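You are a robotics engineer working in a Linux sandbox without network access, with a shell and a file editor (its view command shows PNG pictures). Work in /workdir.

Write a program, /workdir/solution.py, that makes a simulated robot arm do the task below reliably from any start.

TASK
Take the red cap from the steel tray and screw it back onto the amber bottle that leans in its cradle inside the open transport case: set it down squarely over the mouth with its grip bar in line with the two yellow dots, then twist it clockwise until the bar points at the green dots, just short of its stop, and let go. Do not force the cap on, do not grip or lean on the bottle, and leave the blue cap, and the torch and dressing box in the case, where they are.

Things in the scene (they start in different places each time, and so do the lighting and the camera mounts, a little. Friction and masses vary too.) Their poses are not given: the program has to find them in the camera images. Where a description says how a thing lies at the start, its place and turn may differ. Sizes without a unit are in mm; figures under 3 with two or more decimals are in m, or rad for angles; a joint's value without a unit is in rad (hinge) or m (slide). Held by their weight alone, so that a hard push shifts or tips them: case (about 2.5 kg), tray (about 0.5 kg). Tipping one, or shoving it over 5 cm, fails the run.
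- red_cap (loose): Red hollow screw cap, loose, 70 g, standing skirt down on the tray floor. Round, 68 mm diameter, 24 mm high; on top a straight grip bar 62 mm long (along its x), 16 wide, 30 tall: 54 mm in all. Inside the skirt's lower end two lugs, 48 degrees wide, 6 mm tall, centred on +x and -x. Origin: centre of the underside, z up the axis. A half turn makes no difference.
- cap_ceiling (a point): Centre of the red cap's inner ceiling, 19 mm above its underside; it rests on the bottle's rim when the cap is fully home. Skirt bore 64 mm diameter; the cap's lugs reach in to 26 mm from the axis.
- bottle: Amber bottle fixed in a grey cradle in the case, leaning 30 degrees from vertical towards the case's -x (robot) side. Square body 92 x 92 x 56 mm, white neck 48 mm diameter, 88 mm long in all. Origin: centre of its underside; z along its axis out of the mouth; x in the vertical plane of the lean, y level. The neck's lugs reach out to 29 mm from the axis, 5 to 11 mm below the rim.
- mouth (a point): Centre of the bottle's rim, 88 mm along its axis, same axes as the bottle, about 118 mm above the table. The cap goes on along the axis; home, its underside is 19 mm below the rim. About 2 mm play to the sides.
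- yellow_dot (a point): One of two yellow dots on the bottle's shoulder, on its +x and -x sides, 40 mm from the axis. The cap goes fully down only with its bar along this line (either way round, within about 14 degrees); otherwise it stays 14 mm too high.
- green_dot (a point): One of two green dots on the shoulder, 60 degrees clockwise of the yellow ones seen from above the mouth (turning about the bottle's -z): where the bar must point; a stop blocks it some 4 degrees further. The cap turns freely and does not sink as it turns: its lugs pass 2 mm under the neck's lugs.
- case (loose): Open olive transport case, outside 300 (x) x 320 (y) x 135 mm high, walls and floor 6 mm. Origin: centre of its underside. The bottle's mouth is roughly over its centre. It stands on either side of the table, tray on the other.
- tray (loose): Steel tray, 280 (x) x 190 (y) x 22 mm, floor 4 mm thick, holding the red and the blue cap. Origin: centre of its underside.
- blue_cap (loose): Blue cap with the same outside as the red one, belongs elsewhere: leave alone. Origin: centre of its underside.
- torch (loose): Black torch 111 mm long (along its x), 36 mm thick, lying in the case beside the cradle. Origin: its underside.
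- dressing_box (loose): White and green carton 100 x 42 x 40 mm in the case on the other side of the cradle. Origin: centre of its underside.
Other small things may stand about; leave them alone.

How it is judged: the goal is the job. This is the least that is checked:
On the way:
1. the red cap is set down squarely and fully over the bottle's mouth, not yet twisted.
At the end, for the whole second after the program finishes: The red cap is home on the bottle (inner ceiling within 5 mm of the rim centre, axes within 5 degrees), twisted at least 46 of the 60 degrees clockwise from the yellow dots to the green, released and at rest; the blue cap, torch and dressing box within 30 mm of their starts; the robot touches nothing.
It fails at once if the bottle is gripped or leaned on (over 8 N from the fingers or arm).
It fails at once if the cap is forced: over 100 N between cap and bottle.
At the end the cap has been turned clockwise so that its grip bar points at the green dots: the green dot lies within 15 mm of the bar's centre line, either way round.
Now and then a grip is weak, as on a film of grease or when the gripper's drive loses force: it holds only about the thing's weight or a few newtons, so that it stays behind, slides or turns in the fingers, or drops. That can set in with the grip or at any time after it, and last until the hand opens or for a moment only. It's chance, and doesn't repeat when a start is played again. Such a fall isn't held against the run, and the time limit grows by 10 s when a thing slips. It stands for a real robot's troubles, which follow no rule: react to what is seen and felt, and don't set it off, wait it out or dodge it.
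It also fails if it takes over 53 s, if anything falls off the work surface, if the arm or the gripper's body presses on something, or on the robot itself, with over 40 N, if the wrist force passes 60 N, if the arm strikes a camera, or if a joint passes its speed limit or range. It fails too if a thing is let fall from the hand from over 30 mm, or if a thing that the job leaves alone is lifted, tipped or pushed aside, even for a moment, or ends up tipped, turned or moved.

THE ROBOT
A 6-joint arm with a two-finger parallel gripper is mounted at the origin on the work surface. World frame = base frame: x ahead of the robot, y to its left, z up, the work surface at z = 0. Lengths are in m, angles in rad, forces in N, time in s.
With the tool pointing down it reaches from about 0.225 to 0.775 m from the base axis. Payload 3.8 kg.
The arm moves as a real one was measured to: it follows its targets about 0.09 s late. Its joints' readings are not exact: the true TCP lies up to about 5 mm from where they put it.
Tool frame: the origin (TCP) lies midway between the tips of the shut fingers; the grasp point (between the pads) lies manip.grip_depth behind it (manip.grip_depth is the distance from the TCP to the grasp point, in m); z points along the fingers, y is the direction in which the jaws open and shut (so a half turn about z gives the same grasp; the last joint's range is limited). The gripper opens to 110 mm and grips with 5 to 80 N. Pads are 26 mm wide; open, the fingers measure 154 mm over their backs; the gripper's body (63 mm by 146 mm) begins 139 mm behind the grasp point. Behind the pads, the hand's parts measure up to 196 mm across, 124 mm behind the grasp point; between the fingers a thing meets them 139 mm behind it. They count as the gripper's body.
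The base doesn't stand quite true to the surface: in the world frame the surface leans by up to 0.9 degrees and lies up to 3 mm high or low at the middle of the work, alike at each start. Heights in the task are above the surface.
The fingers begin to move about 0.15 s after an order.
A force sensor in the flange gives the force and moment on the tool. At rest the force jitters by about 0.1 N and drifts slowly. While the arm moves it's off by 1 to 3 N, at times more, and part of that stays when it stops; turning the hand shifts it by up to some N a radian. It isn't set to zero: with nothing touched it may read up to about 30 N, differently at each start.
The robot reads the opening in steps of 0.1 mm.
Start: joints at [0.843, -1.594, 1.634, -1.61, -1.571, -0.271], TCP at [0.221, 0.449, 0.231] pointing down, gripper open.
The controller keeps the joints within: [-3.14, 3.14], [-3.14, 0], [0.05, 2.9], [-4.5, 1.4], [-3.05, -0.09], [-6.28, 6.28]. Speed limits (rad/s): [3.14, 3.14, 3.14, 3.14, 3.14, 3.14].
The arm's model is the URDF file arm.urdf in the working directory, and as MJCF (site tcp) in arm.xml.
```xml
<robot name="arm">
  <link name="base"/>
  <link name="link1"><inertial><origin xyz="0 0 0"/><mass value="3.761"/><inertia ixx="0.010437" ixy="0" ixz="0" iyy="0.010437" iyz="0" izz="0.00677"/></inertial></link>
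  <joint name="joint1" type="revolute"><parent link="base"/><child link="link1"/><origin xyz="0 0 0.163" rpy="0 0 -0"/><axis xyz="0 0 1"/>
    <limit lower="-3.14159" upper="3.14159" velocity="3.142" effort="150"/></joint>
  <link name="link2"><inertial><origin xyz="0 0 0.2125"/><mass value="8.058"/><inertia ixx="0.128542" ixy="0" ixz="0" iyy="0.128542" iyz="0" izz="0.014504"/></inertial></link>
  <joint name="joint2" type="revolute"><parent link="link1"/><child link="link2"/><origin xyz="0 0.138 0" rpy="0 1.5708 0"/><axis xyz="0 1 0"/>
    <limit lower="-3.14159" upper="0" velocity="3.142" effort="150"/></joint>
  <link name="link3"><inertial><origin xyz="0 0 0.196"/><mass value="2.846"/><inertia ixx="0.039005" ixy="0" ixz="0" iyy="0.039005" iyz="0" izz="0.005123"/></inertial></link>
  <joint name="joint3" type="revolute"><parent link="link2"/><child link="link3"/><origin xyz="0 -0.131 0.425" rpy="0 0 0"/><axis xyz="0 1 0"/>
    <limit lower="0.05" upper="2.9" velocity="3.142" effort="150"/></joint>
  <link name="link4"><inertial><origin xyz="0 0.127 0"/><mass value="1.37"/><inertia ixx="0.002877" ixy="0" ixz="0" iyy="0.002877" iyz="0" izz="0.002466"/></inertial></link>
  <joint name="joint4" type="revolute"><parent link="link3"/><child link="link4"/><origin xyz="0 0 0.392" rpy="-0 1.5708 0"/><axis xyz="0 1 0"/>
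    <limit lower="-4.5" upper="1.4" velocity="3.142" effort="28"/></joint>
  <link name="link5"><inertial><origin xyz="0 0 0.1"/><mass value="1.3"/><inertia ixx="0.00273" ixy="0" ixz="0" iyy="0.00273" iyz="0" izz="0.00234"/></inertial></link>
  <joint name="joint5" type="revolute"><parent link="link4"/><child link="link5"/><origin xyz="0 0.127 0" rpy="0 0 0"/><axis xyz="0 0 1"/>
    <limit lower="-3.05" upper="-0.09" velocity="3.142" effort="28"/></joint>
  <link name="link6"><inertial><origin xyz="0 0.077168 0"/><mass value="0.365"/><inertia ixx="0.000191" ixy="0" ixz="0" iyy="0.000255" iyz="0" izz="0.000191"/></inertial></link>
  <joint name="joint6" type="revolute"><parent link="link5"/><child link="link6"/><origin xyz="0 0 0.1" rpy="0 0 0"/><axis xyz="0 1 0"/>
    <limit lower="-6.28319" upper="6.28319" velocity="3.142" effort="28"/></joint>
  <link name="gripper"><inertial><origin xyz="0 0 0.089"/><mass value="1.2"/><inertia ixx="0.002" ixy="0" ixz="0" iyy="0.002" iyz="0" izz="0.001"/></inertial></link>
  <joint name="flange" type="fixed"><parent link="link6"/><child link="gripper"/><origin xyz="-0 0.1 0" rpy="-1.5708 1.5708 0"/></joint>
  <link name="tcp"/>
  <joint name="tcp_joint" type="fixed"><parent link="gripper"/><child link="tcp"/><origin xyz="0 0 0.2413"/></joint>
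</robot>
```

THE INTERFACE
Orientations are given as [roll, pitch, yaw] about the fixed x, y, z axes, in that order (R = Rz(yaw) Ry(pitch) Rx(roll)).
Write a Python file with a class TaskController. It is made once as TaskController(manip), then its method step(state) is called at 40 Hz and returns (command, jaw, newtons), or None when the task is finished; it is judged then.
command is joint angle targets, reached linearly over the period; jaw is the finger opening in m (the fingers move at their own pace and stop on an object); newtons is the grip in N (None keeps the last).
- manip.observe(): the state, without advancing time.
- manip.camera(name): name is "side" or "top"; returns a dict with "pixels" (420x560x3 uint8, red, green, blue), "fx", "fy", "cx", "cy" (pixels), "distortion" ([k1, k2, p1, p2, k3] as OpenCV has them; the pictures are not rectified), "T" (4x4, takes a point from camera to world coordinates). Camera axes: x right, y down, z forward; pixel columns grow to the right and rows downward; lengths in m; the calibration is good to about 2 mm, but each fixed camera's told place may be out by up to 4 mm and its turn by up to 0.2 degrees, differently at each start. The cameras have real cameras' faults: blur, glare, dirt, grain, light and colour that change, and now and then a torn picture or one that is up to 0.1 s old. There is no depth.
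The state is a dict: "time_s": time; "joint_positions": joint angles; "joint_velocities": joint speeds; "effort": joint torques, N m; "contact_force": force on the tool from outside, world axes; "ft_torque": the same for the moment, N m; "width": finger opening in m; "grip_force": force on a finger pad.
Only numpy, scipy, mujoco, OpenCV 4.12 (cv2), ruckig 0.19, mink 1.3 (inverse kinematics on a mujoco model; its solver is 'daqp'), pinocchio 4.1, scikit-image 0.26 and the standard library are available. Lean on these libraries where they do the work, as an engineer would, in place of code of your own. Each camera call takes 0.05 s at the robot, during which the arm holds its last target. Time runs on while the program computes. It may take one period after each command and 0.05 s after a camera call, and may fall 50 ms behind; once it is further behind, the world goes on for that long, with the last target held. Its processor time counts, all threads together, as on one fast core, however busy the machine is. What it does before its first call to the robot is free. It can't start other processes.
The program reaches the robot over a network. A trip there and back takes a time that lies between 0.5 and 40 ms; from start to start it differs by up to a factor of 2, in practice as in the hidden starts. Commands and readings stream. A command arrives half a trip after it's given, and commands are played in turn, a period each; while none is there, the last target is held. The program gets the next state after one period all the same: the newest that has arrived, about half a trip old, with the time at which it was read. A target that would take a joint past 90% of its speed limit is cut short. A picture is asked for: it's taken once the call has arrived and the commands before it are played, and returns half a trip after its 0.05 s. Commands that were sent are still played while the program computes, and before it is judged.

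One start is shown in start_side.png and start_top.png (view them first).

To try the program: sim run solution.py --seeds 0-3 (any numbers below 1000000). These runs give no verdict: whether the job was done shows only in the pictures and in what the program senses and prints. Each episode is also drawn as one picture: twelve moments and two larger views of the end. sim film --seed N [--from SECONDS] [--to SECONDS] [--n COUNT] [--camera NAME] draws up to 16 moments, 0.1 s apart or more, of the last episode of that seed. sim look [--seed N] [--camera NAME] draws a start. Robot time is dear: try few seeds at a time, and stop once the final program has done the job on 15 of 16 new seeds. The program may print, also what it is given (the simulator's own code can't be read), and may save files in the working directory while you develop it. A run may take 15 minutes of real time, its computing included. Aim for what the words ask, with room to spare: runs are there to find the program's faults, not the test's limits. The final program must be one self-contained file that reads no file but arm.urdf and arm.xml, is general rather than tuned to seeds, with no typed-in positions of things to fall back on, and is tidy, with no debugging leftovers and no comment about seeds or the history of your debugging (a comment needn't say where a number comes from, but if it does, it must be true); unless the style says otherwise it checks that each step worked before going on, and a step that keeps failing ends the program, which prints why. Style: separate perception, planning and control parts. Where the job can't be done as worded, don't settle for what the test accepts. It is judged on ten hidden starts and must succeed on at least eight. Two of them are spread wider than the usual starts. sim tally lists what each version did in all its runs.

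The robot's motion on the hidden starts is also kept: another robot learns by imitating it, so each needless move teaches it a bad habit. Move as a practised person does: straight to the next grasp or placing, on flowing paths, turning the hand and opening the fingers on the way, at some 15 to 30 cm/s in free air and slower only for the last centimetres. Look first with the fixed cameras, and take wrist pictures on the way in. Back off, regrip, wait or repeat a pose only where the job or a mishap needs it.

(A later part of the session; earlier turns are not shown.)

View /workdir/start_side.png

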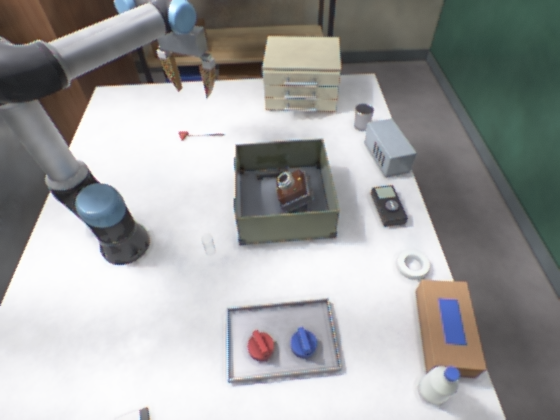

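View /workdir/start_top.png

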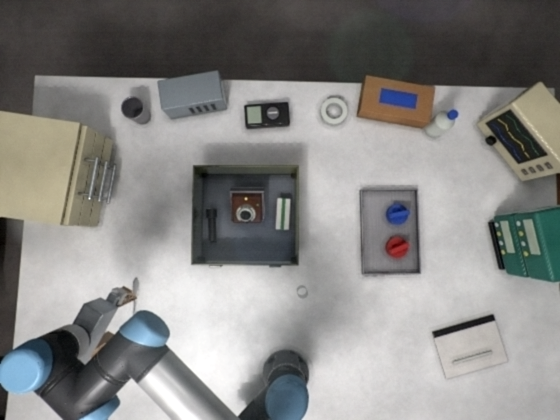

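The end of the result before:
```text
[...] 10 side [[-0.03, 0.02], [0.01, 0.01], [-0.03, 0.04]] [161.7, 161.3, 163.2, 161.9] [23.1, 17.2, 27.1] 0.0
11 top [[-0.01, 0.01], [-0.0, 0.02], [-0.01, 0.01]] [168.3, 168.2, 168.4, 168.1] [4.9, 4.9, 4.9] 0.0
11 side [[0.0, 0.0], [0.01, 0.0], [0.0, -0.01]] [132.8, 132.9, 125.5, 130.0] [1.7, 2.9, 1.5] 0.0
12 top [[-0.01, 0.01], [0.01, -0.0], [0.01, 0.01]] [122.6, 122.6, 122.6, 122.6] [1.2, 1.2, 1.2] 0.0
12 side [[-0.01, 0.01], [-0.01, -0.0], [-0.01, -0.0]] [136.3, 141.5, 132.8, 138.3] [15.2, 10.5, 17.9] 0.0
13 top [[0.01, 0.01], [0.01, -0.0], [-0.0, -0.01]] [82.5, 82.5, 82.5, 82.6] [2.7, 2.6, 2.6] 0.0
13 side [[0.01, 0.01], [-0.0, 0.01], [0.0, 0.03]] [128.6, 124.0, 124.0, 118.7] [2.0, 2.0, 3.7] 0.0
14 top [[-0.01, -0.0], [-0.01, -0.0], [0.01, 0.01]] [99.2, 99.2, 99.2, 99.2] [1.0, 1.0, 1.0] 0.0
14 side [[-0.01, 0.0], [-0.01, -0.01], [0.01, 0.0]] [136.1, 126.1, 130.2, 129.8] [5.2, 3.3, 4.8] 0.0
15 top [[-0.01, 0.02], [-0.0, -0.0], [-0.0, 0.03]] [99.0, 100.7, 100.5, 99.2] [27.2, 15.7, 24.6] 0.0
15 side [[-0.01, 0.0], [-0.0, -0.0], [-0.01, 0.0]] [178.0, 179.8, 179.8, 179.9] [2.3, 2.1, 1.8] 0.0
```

```bash
cd /workdir; cat > perc.py <<'E'
import cv2
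import numpy as np
from scipy.optimize import least_squares
from scipy.spatial.transform import Rotation

cv2.setNumThreads(1)

MM = 1e-3
UP = np.array([0.0, 0.0, 1.0])
CAP_RADIUS, CAP_SKIRT, CAP_HEIGHT, CAP_DEPTH = 34 * MM, 24 * MM, 54 * MM, 19 * MM
BAR_LENGTH, BAR_WIDTH = 62 * MM, 16 * MM
TRAY_FLOOR = 4 * MM
MOUTH_HEIGHT, BOTTLE_LEAN, TWIST = 118 * MM, np.radians(30), np.radians(60)
NECK_RADIUS, NECK_LENGTH, LUG_RADIUS, HOLE_RADIUS = 24 * MM, 32 * MM, 29 * MM, 16.5 * MM
BODY_WIDTH, BODY_LENGTH, DOT_CIRCLE, DOT_RADIUS = 92 * MM, 56 * MM, 40 * MM, 4 * MM
WORK_AREA = (0.2, 0.85, -0.55, 0.55)


def rot(axis, angle):
    return Rotation.from_euler(axis, angle).as_matrix()


def bottle_axes(yaw):
    return rot("z", yaw) @ rot("y", -BOTTLE_LEAN)


def arc(radius, z, start=0.0, stop=2 * np.pi, n=25):
    a = np.linspace(start, stop, n)
    return np.stack([radius * np.cos(a), radius * np.sin(a), np.full(n, z)], 1)


def box_faces(half_x, half_y, z0, z1):
    """(outward normal, corners) of a box's four sides and its top."""
    c = np.array([[x, y, z] for x in (-half_x, half_x) for y in (-half_y, half_y) for z in (z0, z1)])
    faces = [(s * np.eye(3)[i], c[s * c[:, i] > 0]) for i in (0, 1) for s in (-1, 1)]
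    return faces + [(UP, c[c[:, 2] == z1])]


class View:
    """One fixed camera's picture, the median of a few frames, with its calibration."""

    def __init__(self, frames):
        f = frames[0]
        stack = [fr["pixels"] for fr in frames]
        if len(stack) == 3:
            a, b, c = stack
            stack = [np.maximum(np.minimum(a, b), np.minimum(np.maximum(a, b), c))]
        self.image = stack[0].astype(np.float32)
        self.focal = np.array([f["fx"], f["fy"]])
        self.centre = np.array([f["cx"], f["cy"]])
        self.distortion = np.asarray(f["distortion"], float)
        self.axes, self.eye = f["T"][:3, :3], f["T"][:3, 3]

    def project(self, points):
        c = (points - self.eye) @ self.axes
        x, y = c[..., 0] / c[..., 2], c[..., 1] / c[..., 2]
        k1, k2, p1, p2, k3 = self.distortion
        r2 = x * x + y * y
        radial = 1 + r2 * (k1 + r2 * (k2 + r2 * k3))
        xd = x * radial + 2 * p1 * x * y + p2 * (r2 + 2 * x * x)
        yd = y * radial + 2 * p2 * x * y + p1 * (r2 + 2 * y * y)
        return np.stack([xd, yd], -1) * self.focal + self.centre

    def plan_view(self, height, cell):
        """The picture resampled onto a level plane; rows run along x, columns along y."""
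        x0, x1, y0, y1 = WORK_AREA
        x, y = np.meshgrid(np.arange(x0, x1, cell), np.arange(y0, y1, cell), indexing="ij")
        grid = np.stack([x, y, np.full_like(x, height)], -1)
        uv = self.project(grid).astype(np.float32)
        return cv2.remap(self.image, uv, None, cv2.INTER_LINEAR, borderMode=cv2.BORDER_REPLICATE), grid


class Shape:
    """Convex patches in painting order, each (shade, outward normal or None, points)."""

    def __init__(self, patches):
        self.shades = [p[0] for p in patches]
        self.count = max(self.shades)
        self.normals = np.array([np.zeros(3) if p[1] is None else p[1] for p in patches])
        self.offsets = np.array([n @ p[2][0] for n, p in zip(self.normals, patches)])
        self.points = np.vstack([p[2] for p in patches])
        self.ends = np.cumsum([0] + [len(p[2]) for p in patches])


def cap_shape():
    bar = box_faces(BAR_LENGTH / 2, BAR_WIDTH / 2, CAP_SKIRT, CAP_HEIGHT)
    return Shape([(1, None, np.vstack([arc(CAP_RADIUS, 0), arc(CAP_RADIUS, CAP_SKIRT)])),
                  (2, UP, arc(CAP_RADIUS, CAP_SKIRT, 0, np.pi, 13)),
                  (3, UP, arc(CAP_RADIUS, CAP_SKIRT, np.pi, 2 * np.pi, 13))]
                 + [(shade, *face) for shade, face in zip((4, 4, 5, 5, 6), bar)])


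def bottle_shape():
    shoulder = -NECK_LENGTH
    body = box_faces(BODY_WIDTH / 2, BODY_WIDTH / 2, shoulder - BODY_LENGTH / 2, shoulder)
    patches = [(shade, *face) for shade, face in zip((1, 1, 2, 2, 3), body)]
    for shade, angle in ((4, 0), (4, np.pi), (5, -TWIST), (5, np.pi - TWIST)):
        centre = rot("z", angle) @ [DOT_CIRCLE, 0, 0]
        patches.append((shade, None, centre + arc(DOT_RADIUS, shoulder + 1 * MM, n=9)))
    patches.append((6, None, np.vstack([arc(NECK_RADIUS, shoulder), arc(NECK_RADIUS, 0)])))
    for mid in (np.pi / 2, -np.pi / 2):
        span = (mid - np.radians(52), mid + np.radians(52), 9)
        patches.append((7, None, np.vstack([arc(LUG_RADIUS, z * MM, *span) for z in (-11, -5)])))
    patches.append((8, None, arc(NECK_RADIUS, 0)))
    patches.append((9, None, arc(HOLE_RADIUS, 0)))
    return Shape(patches)


CAP, BOTTLE = cap_shape(), bottle_shape()


class Window:
    """The part of a view round one thing, to be compared with a drawing of that thing."""

    FINE = 5
    BLUR = 0.7

    def __init__(self, view, shape, origin, axes, shift=(0, 0), margin=4):
        self.view, self.shape = view, shape
        uv = view.project(origin + shape.points @ axes.T) + shift
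        limit = np.array(view.image.shape[1::-1])
        self.corner = np.clip(np.floor(uv.min(0)).astype(int) - margin, 0, limit - 8)
        self.size = np.clip(np.ceil(uv.max(0)).astype(int) + margin + 1, self.corner + 8, limit) - self.corner
        (u, v), (w, h) = self.corner, self.size
        self.pixels = view.image[v:v + h, u:u + w].reshape(-1, 3).astype(float)
        hats = [np.maximum(0, 1 - abs(np.linspace(0, 4, n)[:, None] - np.arange(5))) for n in (h, w)]
        self.backdrop = np.einsum("ia,jb->ijab", *hats).reshape(h * w, -1)
        self.weight = np.ones(h * w)

    def draw(self, origin, axes, shift):
        """How much of each pixel each shade covers."""
        shape, (w, h) = self.shape, self.size
        uv = self.view.project(origin + shape.points @ axes.T) + shift - self.corner
        fine = np.round(((uv + 0.5) * self.FINE - 0.5) * 16).astype(np.int32)
        facing = shape.normals @ ((self.view.eye - origin) @ axes) >= shape.offsets
        canvas = np.zeros((h * self.FINE, w * self.FINE), np.uint8)
        for i in np.flatnonzero(facing):
            hull = cv2.convexHull(fine[shape.ends[i]:shape.ends[i + 1]])
            cv2.fillConvexPoly(canvas, hull, shape.shades[i], shift=4)
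        layers = [cv2.resize(cv2.compare(canvas, s + 1, cv2.CMP_EQ), (w, h), interpolation=cv2.INTER_AREA)
                  for s in range(shape.count)]
        cover = cv2.GaussianBlur(np.dstack(layers).astype(np.float32) / 255, (5, 5), self.BLUR)
        return cover.reshape(h * w, -1)

    def explain(self, cover):
        """Best colours for the shades and a smooth backdrop: (picture, colours, basis)."""
        basis = np.hstack([cover, (1 - cover.sum(1))[:, None] * self.backdrop])
        weighted = basis * self.weight[:, None]
        solver = np.linalg.solve(weighted.T @ basis + 1e-3 * np.eye(basis.shape[1]), weighted.T)
        colours = solver @ self.pixels
        return basis @ colours, colours, basis, solver

    def misfit(self, origin, axes, shift):
        picture = self.explain(self.draw(origin, axes, shift))[0]
        return np.log(np.average(((picture - self.pixels) ** 2).sum(1), weights=self.weight))

    def linearise(self, origin, axes_of, angles, shift):
        """Weighted residual, and its slopes for each angle and for the shift."""
        cover = self.draw(origin, axes_of(angles), shift)
        picture, colours, basis, solver = self.explain(cover)
        n, (w, h) = cover.shape[1], self.size
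        contrast = colours[None, :n] - (self.backdrop @ colours[n:])[:, None]
        slopes = []
        for step in 0.03 * np.eye(len(angles)):
            change = self.draw(origin, axes_of(angles + step), shift) - self.draw(origin, axes_of(angles - step), shift)
            slopes.append(change / 0.06)
        dv, du = np.gradient(cover.reshape(h, w, n), axis=(0, 1))
        slopes += [-du.reshape(-1, n), -dv.reshape(-1, n)]
        slopes = np.stack([np.einsum("pn,pnc->pc", s, contrast) for s in slopes], -1).reshape(h * w, -1)
        slopes -= basis @ (solver @ slopes)
        error = self.pixels - picture
        size2 = (error ** 2).sum(1)
        scale2 = np.average(size2, weights=self.weight)
        trust = np.sqrt(self.weight / (scale2 + 0.3 * size2))[:, None]
        self.colours, self.picture, self.cover = colours, picture, cover
        return (error * trust).ravel(), (slopes * trust).reshape(h * w * 3, -1)


def refine(windows, origin, axes_of, angles, shifts, rounds=6):
    """Gauss-Newton fit of angles common to the views and of a pixel shift in each view."""
    angles, shifts, k = np.array(angles, float), np.array(shifts, float), len(angles)
    for _ in range(rounds):
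        normal, gradient = np.eye(k + shifts.size), np.zeros(k + shifts.size)
        for i, window in enumerate(windows):
            error, slopes = window.linearise(origin, axes_of, angles, shifts[i])
            index = [*range(k), k + 2 * i, k + 2 * i + 1]
            normal[np.ix_(index, index)] += slopes.T @ slopes
            gradient[index] += slopes.T @ error
        step = np.linalg.solve(normal, gradient)
        angles += np.clip(step[:k], -0.15, 0.15)
        shifts += np.clip(step[k:], -1.5, 1.5).reshape(-1, 2)
        if np.all(abs(step[:k]) < 0.004) and np.all(abs(step[k:]) < 0.04):
            break
    return angles, shifts


def triangulate(views, pixels, guess, doubt, pixel_doubt):
    def residual(p):
        seen = [(v.project(p) - uv) / pixel_doubt for v, uv in zip(views, pixels)]
        return np.concatenate(seen + [(p - guess) / doubt])
    return least_squares(residual, guess, method="lm").x


def peaks(score, grid, count, apart):
    score, found = score.copy(), []
    for _ in range(count):
        i, j = np.unravel_index(np.argmax(score), score.shape)
        found.append((grid[i, j], score[i, j]))
        cv2.circle(score, (int(j), int(i)), apart, float(score.min()), -1)
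    return found


def ring_mean(image, inner, outer, cell):
    n = int(outer / cell)
    r = np.hypot(*np.mgrid[-n:n + 1, -n:n + 1]) * cell
    kernel = ((r >= inner) & (r <= outer)).astype(np.float32)
    return cv2.filter2D(image, -1, kernel / kernel.sum())


def find_bottle(views):
    cell, score = 3 * MM, 0
    for view in views:
        plan, grid = view.plan_view(MOUTH_HEIGHT, cell)
        r, g, b = cv2.split(np.log(plan + 20))
        rim = ring_mean(g, 18 * MM, 25 * MM, cell)
        contrast = np.minimum(rim - ring_mean(g, 0, 12 * MM, cell) + 0.2, rim - ring_mean(g, 36 * MM, 46 * MM, cell))
        amber = ring_mean(r - g, 33 * MM, 50 * MM, cell) - ring_mean(r - g, 75 * MM, 100 * MM, cell)
        score = score + cv2.dilate(np.clip(contrast, 0, 0.6) + np.clip(amber, -0.1, 0.1) * 2, np.ones((3, 3)))
    pk = peaks(cv2.GaussianBlur(score, (0, 0), 1), grid, 2, 15)
    origin = pk[0][0]
    windows = [Window(v, BOTTLE, origin, bottle_axes(0), margin=2) for v in views]
    axes_of = lambda a: bottle_axes(a[0])
    shifts = np.zeros((2, 2))
    yaw = min(np.radians(np.arange(-40, 41, 10)),
              key=lambda a: sum(w.misfit(origin, bottle_axes(a), s) for w, s in zip(windows, shifts)))
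    angles, shifts = refine(windows, origin, axes_of, [yaw], shifts, 10)
    pixels = [v.project(origin) + s for v, s in zip(views, shifts)]
    mouth = triangulate(views, pixels, origin, np.array([1, 1, 4 * MM]), 1.2)
    return mouth, angles[0], pixels, windows, pk


def find_cap(views):
    cell, score = 4 * MM, 0
    for view in views:
        plan, grid = view.plan_view(TRAY_FLOOR + CAP_SKIRT, cell)
        r, g, b = cv2.split(np.log(plan + 20))
        red, yellow = [ring_mean(c, 0, 30 * MM, cell) - ring_mean(c, 45 * MM, 60 * MM, cell) for c in (r - g, g - b)]
        score = score + np.sqrt(np.maximum(red - 1.5 * abs(yellow), 0))
    pk = peaks(score, grid, 2, 15)
    origin = pk[0][0] - CAP_SKIRT * UP
    windows = [Window(v, CAP, origin, np.eye(3), margin=6) for v in views]
    axes_of = lambda a: rot("z", a[0])
    shifts = np.zeros((2, 2))
    yaw = 0
    for rounds in (3, 6):
        yaw = min(yaw + np.radians(np.arange(0, 180, 12)),
                  key=lambda a: sum(w.misfit(origin, rot("z", a), s) for w, s in zip(windows, shifts)))
        (yaw,), shifts = refine(windows, origin, axes_of, [yaw], shifts, rounds)
    pixels = [v.project(origin) + s for v, s in zip(views, shifts)]
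    cap = triangulate(views, pixels, origin, np.array([1, 1, 4 * MM]), 1.2)
    return cap, yaw, pixels, windows, pk
E
cat > tp.py <<'E'
import os; os.environ['OPENBLAS_NUM_THREADS']='1'
import pickle,time,sys
from perc import *
np.set_printoptions(precision=1,suppress=True,linewidth=200)
def tile(w,z=5):
    W,H=w.size
    a=np.hstack([w.pixels.reshape(H,W,3),w.picture.reshape(H,W,3)])[...,::-1]
    a=np.clip(a/np.percentile(a,99.5),0,1)**.7*255
    return cv2.resize(a,(400,200),interpolation=cv2.INTER_CUBIC).clip(0,255).astype(np.uint8)
if __name__=='__main__':
  B=[];C=[]
  for k in range(16):
    d=pickle.load(open(f'data/{k:03d}.pkl','rb'))
    V=[View(d[c][:3]) for c in ('top','side')]
    for f,L in ((find_bottle,B),(find_cap,C)):
        t=time.time(); p,yaw,px,W,pk=f(V); t=time.time()-t
        free=triangulate(V,px,p,np.ones(3),1)
        print(k,f.__name__,p*1e3,'yaw %.1f'%np.degrees(yaw),'zfree %.1f'%(free[2]*1e3),np.ravel([u-v.project(p) for u,v in zip(px,V)]),'pk %.2f %.2f'%(pk[0][1],pk[1][1]),'t %.2f'%t)
        L.append(np.hstack([tile(w) for w in W]))
  for n,L in (('fb',B),('fc',C)): cv2.imwrite(n+'.png',np.vstack([np.hstack(L[i:i+2]) for i in range(0,16,2)]))
E
python tp.py
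```

View /workdir/fb.png

View /workdir/fc.png

```text
0 find_bottle [498.6 218.3 117.4] yaw -14.8 zfree 115.4 [-0.2 -0.7 -0.8  0.3] pk 1.10 0.74 t 0.48
0 find_cap [ 610.  -234.9    3.1] yaw 58.9 zfree -0.3 [-0.4 -0.8 -0.6  0.4] pk 1.82 0.45 t 0.50
1 find_bottle [ 502.6 -248.   119.7] yaw 2.1 zfree 124.3 [ 0.6  0.3  0.2 -0.6] pk 1.60 0.80 t 0.58
1 find_cap [645.5 162.8   3.4] yaw 72.4 zfree 0.6 [-0.2 -0.2 -0.1  0.3] pk 1.41 0.56 t 0.46
2 find_bottle [640.8  90.3 117.9] yaw -12.0 zfree 117.8 [-0. -0. -0.  0.] pk 1.50 0.73 t 0.40
2 find_cap [ 484.7 -310.9    4.1] yaw 169.5 zfree 4.5 [ 0.1  0.3  0.3 -0.1] pk 1.82 0.50 t 0.48
3 find_bottle [468.9  95.1 118.6] yaw -11.6 zfree 120.7 [ 0.2 -0.1 -0.1 -0.3] pk 1.49 0.75 t 0.44
3 find_cap [ 575.2 -251.8    4.4] yaw 132.8 zfree 6.0 [ 0.2  0.  -0.  -0.2] pk 1.82 0.55 t 0.53
4 find_bottle [ 542.  -178.8  115.5] yaw 12.4 zfree 108.3 [-0.9  0.6  0.6  0.8] pk 1.56 0.63 t 0.46
4 find_cap [450.4 287.7   1.3] yaw 153.1 zfree -13.4 [-1.   0.5  0.7  1.5] pk 1.81 0.35 t 0.52
5 find_bottle [ 525.6 -307.4  118.8] yaw -6.2 zfree 120.9 [ 0.3  0.3  0.2 -0.3] pk 1.59 0.56 t 0.52
5 find_cap [584.6 303.3   3.2] yaw 143.3 zfree -1.5 [-0.3  0.2  0.2  0.5] pk 1.41 0.41 t 0.52
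6 find_bottle [ 547.7 -213.6  120. ] yaw -7.7 zfree 125.2 [ 0.7 -0.1 -0.1 -0.7] pk 1.58 0.72 t 0.59
6 find_cap [643.2 271.2   3.5] yaw 22.8 zfree 0.9 [-0.2 -0.4 -0.4  0.4] pk 1.70 0.68 t 0.48
7 find_bottle [ 578.7 -296.8  120.4] yaw 10.5 zfree 126.9 [ 0.9  0.4  0.3 -0.8] pk 1.32 0.78 t 0.48
7 find_cap [384.4 271.9   3.9] yaw 101.1 zfree 3.1 [-0.1  0.5  0.5  0.1] pk 1.73 0.39 t 0.46
8 find_bottle [596.5 181.8 116.3] yaw 8.0 zfree 110.1 [-0.5 -0.4 -0.4  0.8] pk 1.57 0.69 t 0.40
8 find_cap [ 509.1 -301.5    3.1] yaw 14.3 zfree -0.8 [-0.4 -0.5 -0.4  0.4] pk 1.82 0.50 t 0.49
9 find_bottle [556.9 216.  119.6] yaw -10.6 zfree 125.8 [ 0.5 -0.4 -0.5 -0.8] pk 1.22 0.72 t 0.44
9 find_cap [ 469.3 -264.2    5. ] yaw 154.6 zfree 9.5 [ 0.5  0.2  0.2 -0.4] pk 1.59 0.38 t 0.58
10 find_bottle [508.7 246.  118.5] yaw -13.5 zfree 120.4 [ 0.2  0.7  0.7 -0.3] pk 1.27 0.59 t 0.43
10 find_cap [ 582.  -164.2    3.8] yaw 106.3 zfree 3.0 [-0.1  1.   0.9 -0. ] pk 1.47 0.49 t 0.49
11 find_bottle [ 521.8 -285.2  119.3] yaw 7.8 zfree 122.9 [ 0.4 -1.4 -1.1 -0.3] pk 1.58 0.56 t 0.54
11 find_cap [449.8 234.9   3.8] yaw 290.9 zfree 2.9 [-0.2 -1.3 -1.3  0.2] pk 1.38 0.39 t 0.52
12 find_bottle [ 553.9 -154.7  119. ] yaw -9.0 zfree 122.1 [ 0.4 -0.7 -0.7 -0.3] pk 1.60 0.80 t 0.57
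12 find_cap [616.9 287.1   3.3] yaw 123.3 zfree -1.0 [-0.3 -0.7 -0.7  0.5] pk 1.74 0.40 t 0.45
13 find_bottle [ 584.2 -197.8  118.7] yaw -6.6 zfree 120.8 [ 0.3 -0.9 -0.8 -0.2] pk 1.58 0.68 t 0.52
13 find_cap [546.7 253.5   3.5] yaw 23.0 zfree 1.0 [-0.2 -0.8 -0.8  0.3] pk 1.10 0.38 t 0.46
14 find_bottle [450.8 287.3 117.5] yaw -14.3 zfree 115.5 [-0.2 -0.1 -0.1  0.3] pk 1.09 0.71 t 0.50
14 find_cap [ 387.2 -205.5    3.7] yaw 87.1 zfree 2.6 [-0.1 -0.2 -0.1  0.1] pk 1.70 0.52 t 0.51
15 find_bottle [ 631.7 -193.3  117.2] yaw 9.9 zfree 114.9 [-0.3  0.3  0.3  0.3] pk 1.59 0.84 t 0.51
15 find_cap [510.4 123.4   2.1] yaw 83.8 zfree -7.1 [-0.8  0.2  0.3  1. ] pk 1.71 0.34 t 0.47
```

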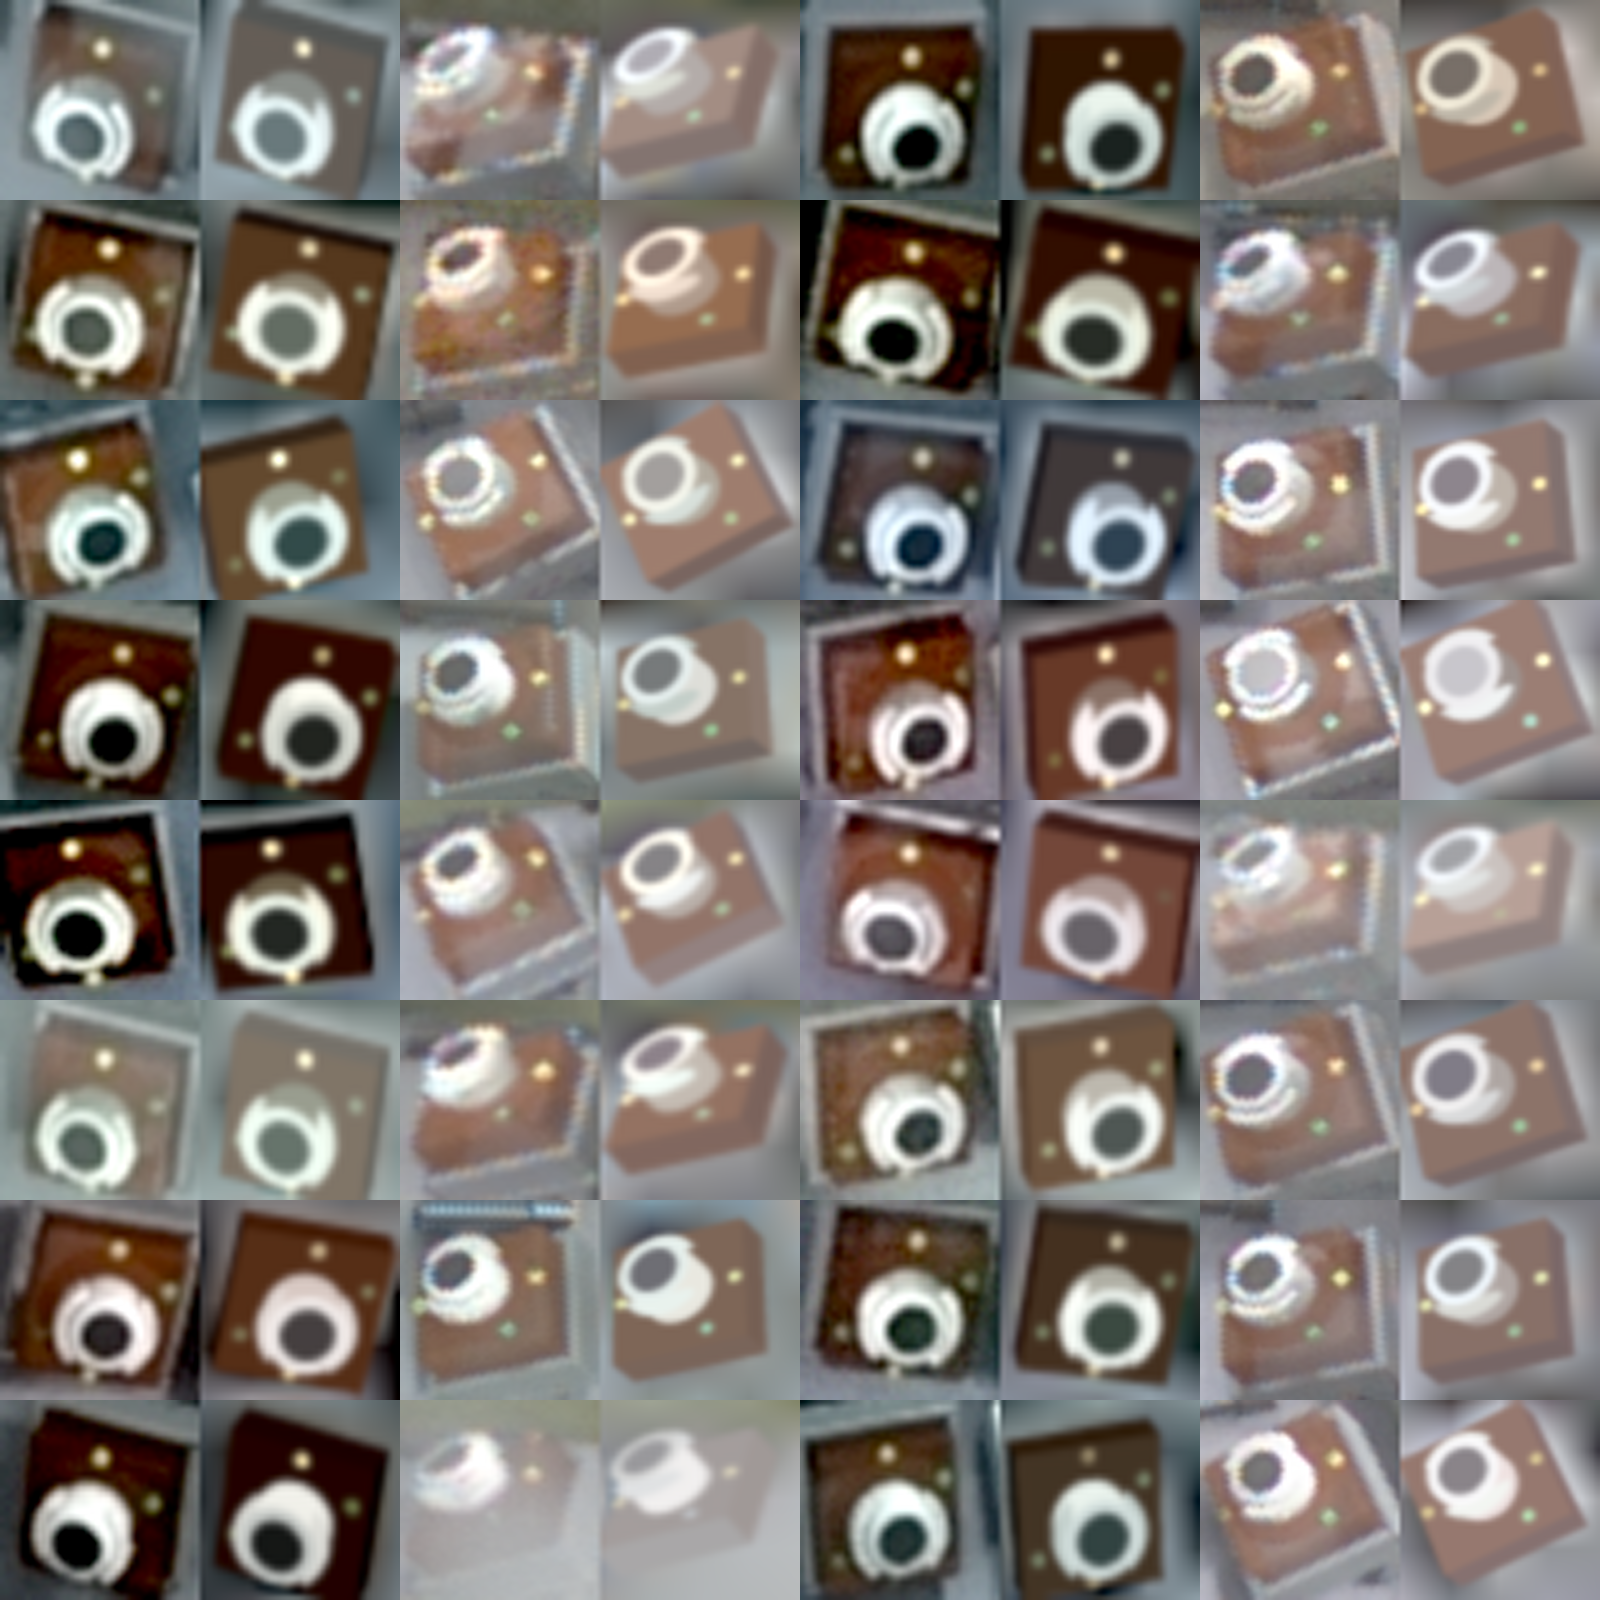

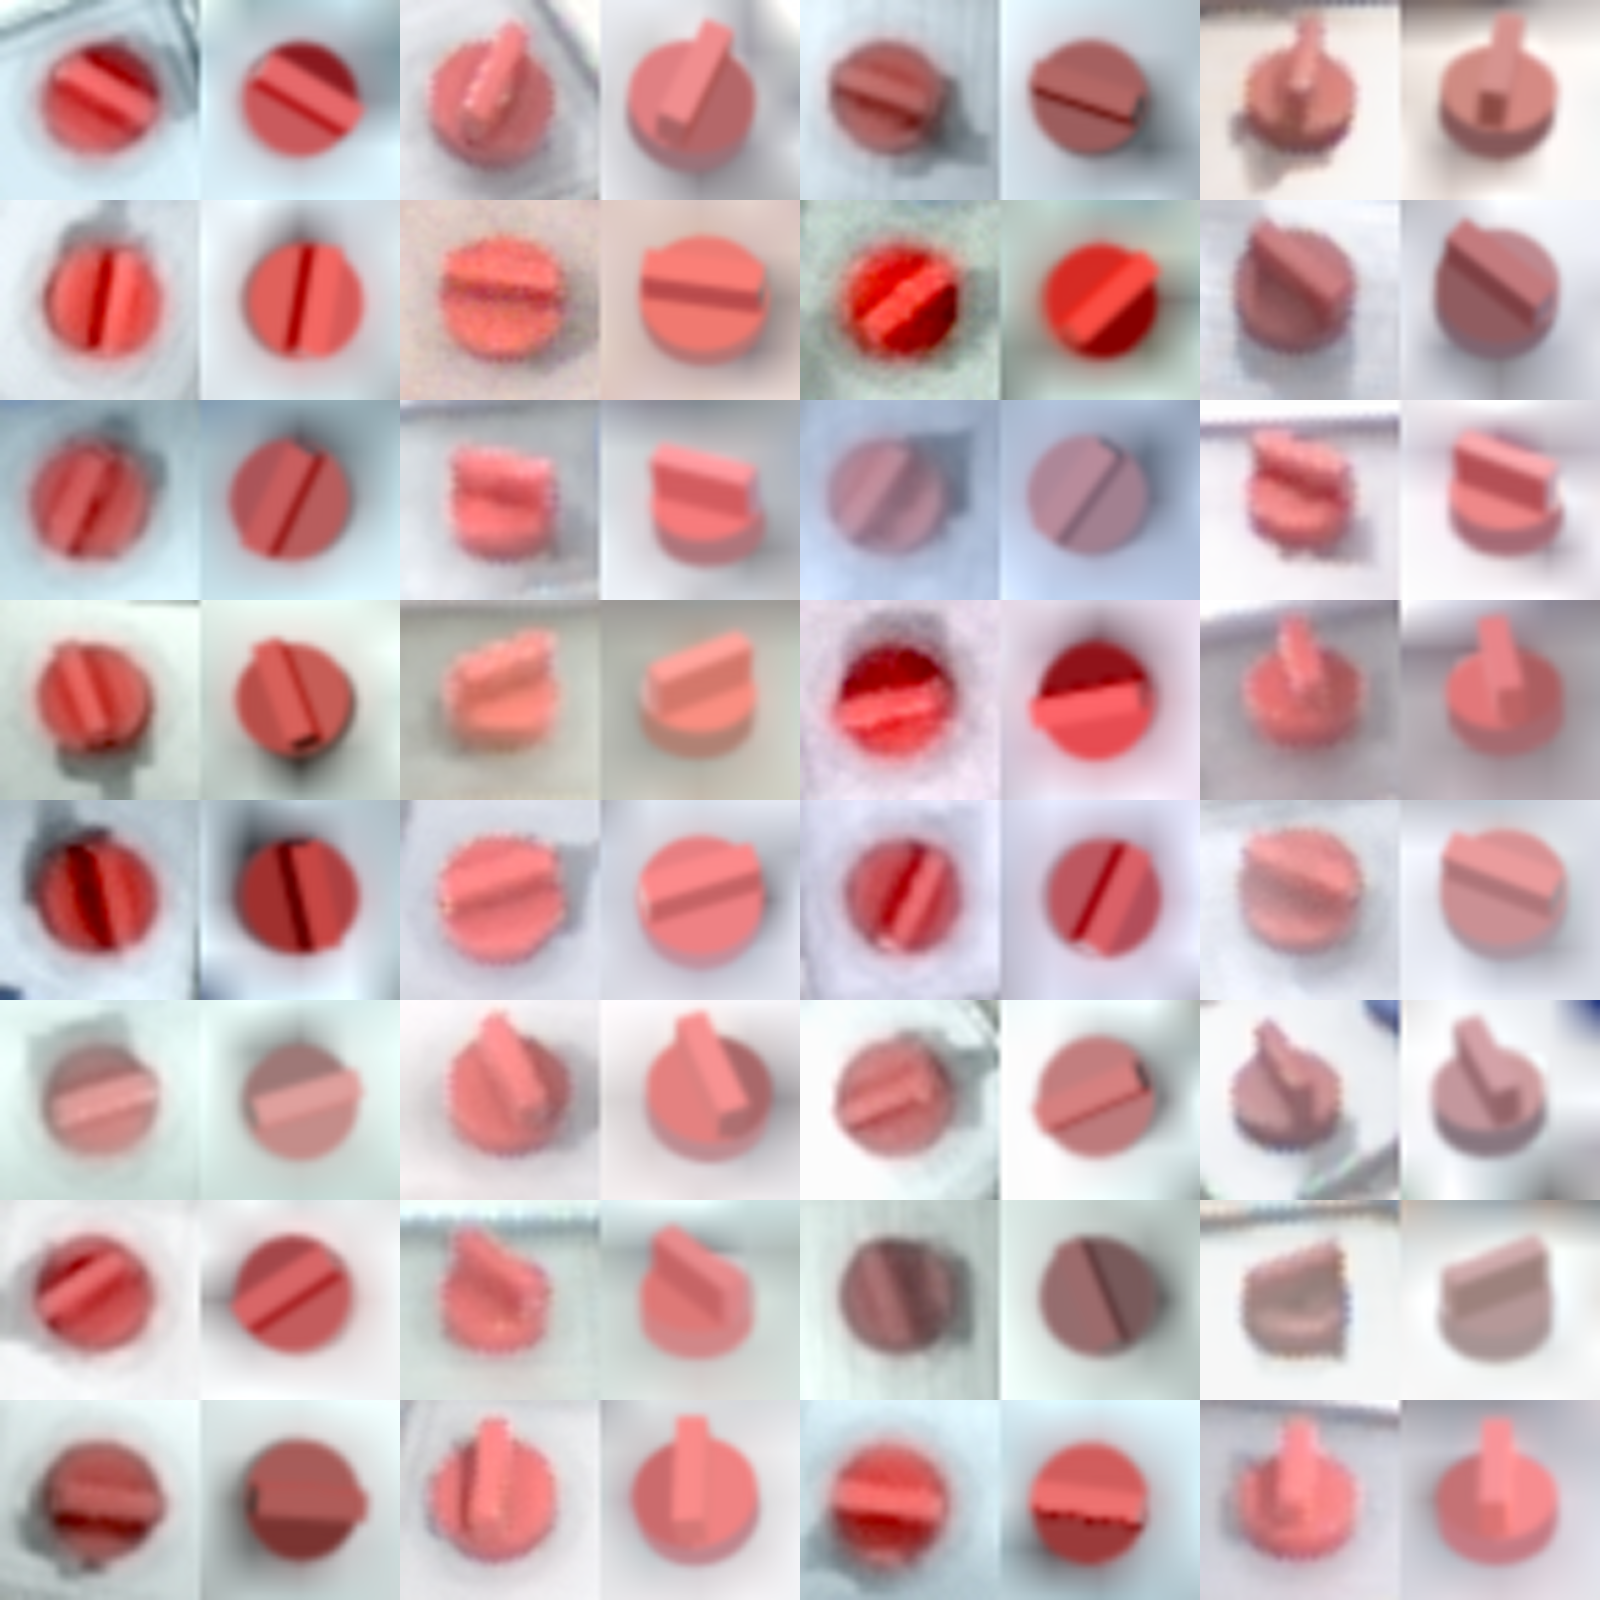

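```bash
cd /workdir; cat > proto_ctl.py <<'E'

import mink, mujoco, pickle, os, time
from scipy.interpolate import BSpline
DT=0.025
class Arm:
    def __init__(s):
        s.model=mujoco.MjModel.from_xml_path("arm.xml")
        s.cfg=mink.Configuration(s.model)
        s.task=mink.FrameTask("tcp","site",1.0,0.3)
    def fk(s,q):
        s.cfg.update(q); T=s.cfg.get_transform_frame_to_world("tcp","site")
        return T.translation().copy(),T.rotation().as_matrix()
    def ik(s,p,R,q):
        s.cfg.update(q)
        s.task.set_target(mink.SE3.from_rotation_and_translation(mink.SO3.from_matrix(R),p))
        for i in range(3):
            s.cfg.integrate_inplace(mink.solve_ik(s.cfg,[s.task],1.0,"daqp",damping=1e-8),1.0)
        return s.cfg.q.copy()
FLIP=np.diag([1.,-1,-1])
def nearest(R,R0):
    return max((R,R@np.diag([-1.,-1,1])),key=lambda r:np.trace(r.T@R0))
class TaskController:
    def __init__(s,m):
        s.m=m; s.arm=Arm(); s.log=[]; s.pics={}; s.tag=''
        s.st=m.observe(); s.q=s.st['joint_positions'].copy(); s.p,s.R=s.arm.fk(s.q)
        s.jaw=0.11; s.N=40; s.g=s.run()
    def step(s,st):
        s.st=st
        try: next(s.g)
        except StopIteration:
            os.makedirs('logs',exist_ok=True)
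            pickle.dump((s.log,s.pics),open('logs/%03d.pkl'%len(os.listdir('logs')),'wb')); return None
        s.q=s.arm.ik(s.p,s.R,s.q)
        s.log.append(dict(st,tag=s.tag,cp=s.p.copy(),cR=s.R.copy(),mp=s.arm.fk(st['joint_positions'])[0]))
        return s.q,s.jaw,s.N
    def look(s,name):
        fr={c:[s.m.camera(c) for i in range(3)] for c in ('top','side')}
        s.pics[name]=(fr,s.arm.fk(s.m.observe()['joint_positions']))
        return [View(fr[c]) for c in ('top','side')]
    def wait(s,t):
        for i in range(int(t/DT)): yield
    def move(s,pts,R,T):
        pts=np.array([s.p]+pts); k=min(3,len(pts)-1)
        sp=BSpline(np.r_[[0]*k,np.linspace(0,1,len(pts)-k+1),[1]*k],pts,k)
        R0=s.R; rv=Rotation.from_matrix(R0.T@R).as_rotvec(); n=int(T/DT)
        sm=lambda x:(lambda x:x**3*(10-15*x+6*x*x))(np.clip(x,0,1))
        for i in range(1,n+1):
            u=sm(i/n); s.p=sp(u); s.R=R0@Rotation.from_rotvec(rv*sm((i/n-.15)/.7)).as_matrix(); yield
    def run(s):
        V=s.look('start'); mouth,by,*_=find_bottle(V); cap,cy,*_=find_cap(V)
        s.pics['est']=(mouth,by,cap,cy)
        print(mouth,by,cap,cy,s.m.observe()['time_s'])
        yield
        R=nearest(rot('z',cy)@FLIP,s.R); s.jaw=0.044; s.tag='go'
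        g=cap+UP*0.040
        yield from s.move([np.r_[g[:2],.26],np.r_[g[:2],.2],g],R,3.5)
        yield from s.wait(.3); f0=s.st['contact_force']; s.tag='touch'
        for i in range(120):
            s.p=s.p-UP*0.01*DT
            if (s.st['contact_force']-f0)[2]>4: break
            yield
        yield from s.wait(.4)
        print('touch',s.p-cap); s.tag='grip'
        yield from s.move([s.p+UP*.006],R,.3)
        s.jaw=0; yield from s.wait(1.0)
        B=bottle_axes(by); ax=B[:,2]; R=nearest(B@FLIP,s.R); s.tag='carry'
        h=lambda d:mouth+ax*(d+0.028)
        yield from s.move([np.r_[s.p[:2],.2],np.r_[s.p[:2],.28],h(.16),h(.05)],R,3.5)
        yield from s.wait(.3); s.look('h50'); s.tag='h'
        yield from s.move([h(.015)],R,.6)
        yield from s.wait(.3); s.look('h15'); yield
        f0=s.st['contact_force']; s.tag='ins'
        for i in range(200):
            s.p=s.p-ax*0.012*DT
            if np.linalg.norm(s.st['contact_force']-f0)>5: break
            yield
        yield from s.wait(.5)
        print('depth',(s.p-h(0))@ax); s.look('in')
        yield
E
cat perc.py proto_ctl.py > proto.py; sim run proto.py --seeds 0-3
```

```text
seed 0: ran (16.81 s, 0.66 s of it while the program computed)
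  peaks (forces smoothed over 0.04 s; joint_speed as a share of its limit): {'wrist_N': 10.99, 'joint_speed': 0.65}
  printed:
    [0.49856539 0.21834354 0.11744744] -0.2582377778383566 [ 0.61004149 -0.23496441  0.0031204 ] 1.0302253636324485 0.9833
    touch [0.      0.      0.02475]
    depth -0.0021000000000002393
seed 1: ran (17.13 s, 0.72 s of it while the program computed)
  peaks (forces smoothed over 0.04 s; joint_speed as a share of its limit): {'wrist_N': 11.24, 'joint_speed': 0.66}
  printed:
    [ 0.54203303 -0.17883289  0.11550131] 0.21587776757398147 [0.45039156 0.28765986 0.00135681] 2.6690390560991877 1.0333
    touch [0.      0.      0.02175]
    depth -0.0021000000000004375
seed 2: ran (18.43 s, 0.68 s of it while the program computed)
  peaks (forces smoothed over 0.04 s; joint_speed as a share of its limit): {'wrist_N': 16.19, 'joint_speed': 0.61}
  printed:
    [0.46886926 0.09513404 0.11861235] -0.20188045134860413 [ 0.57516153 -0.25203694  0.00449257] 2.3164199329620234 1.0
    touch [0.     0.     0.0235]
    depth -0.019499999999999212
seed 3: ran (17.31 s, 0.8 s of it while the program computed)
  peaks (forces smoothed over 0.04 s; joint_speed as a share of its limit): {'wrist_N': 12.51, 'joint_speed': 0.42}
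  printed:
    [ 0.50261473 -0.2479739   0.11968649] 0.03706327391178879 [0.64548964 0.16283006 0.00340204] 1.2639259539605887 1.05
    touch [0.      0.      0.01975]
    depth -0.000600000000000001
seed 0 drawn, picture: /workdir/pics/film_20_0.png
seed 1 drawn, picture: /workdir/pics/film_20_1.png
seed 2 drawn, picture: /workdir/pics/film_20_2.png
seed 3 drawn, picture: /workdir/pics/film_20_3.png
4 run
```

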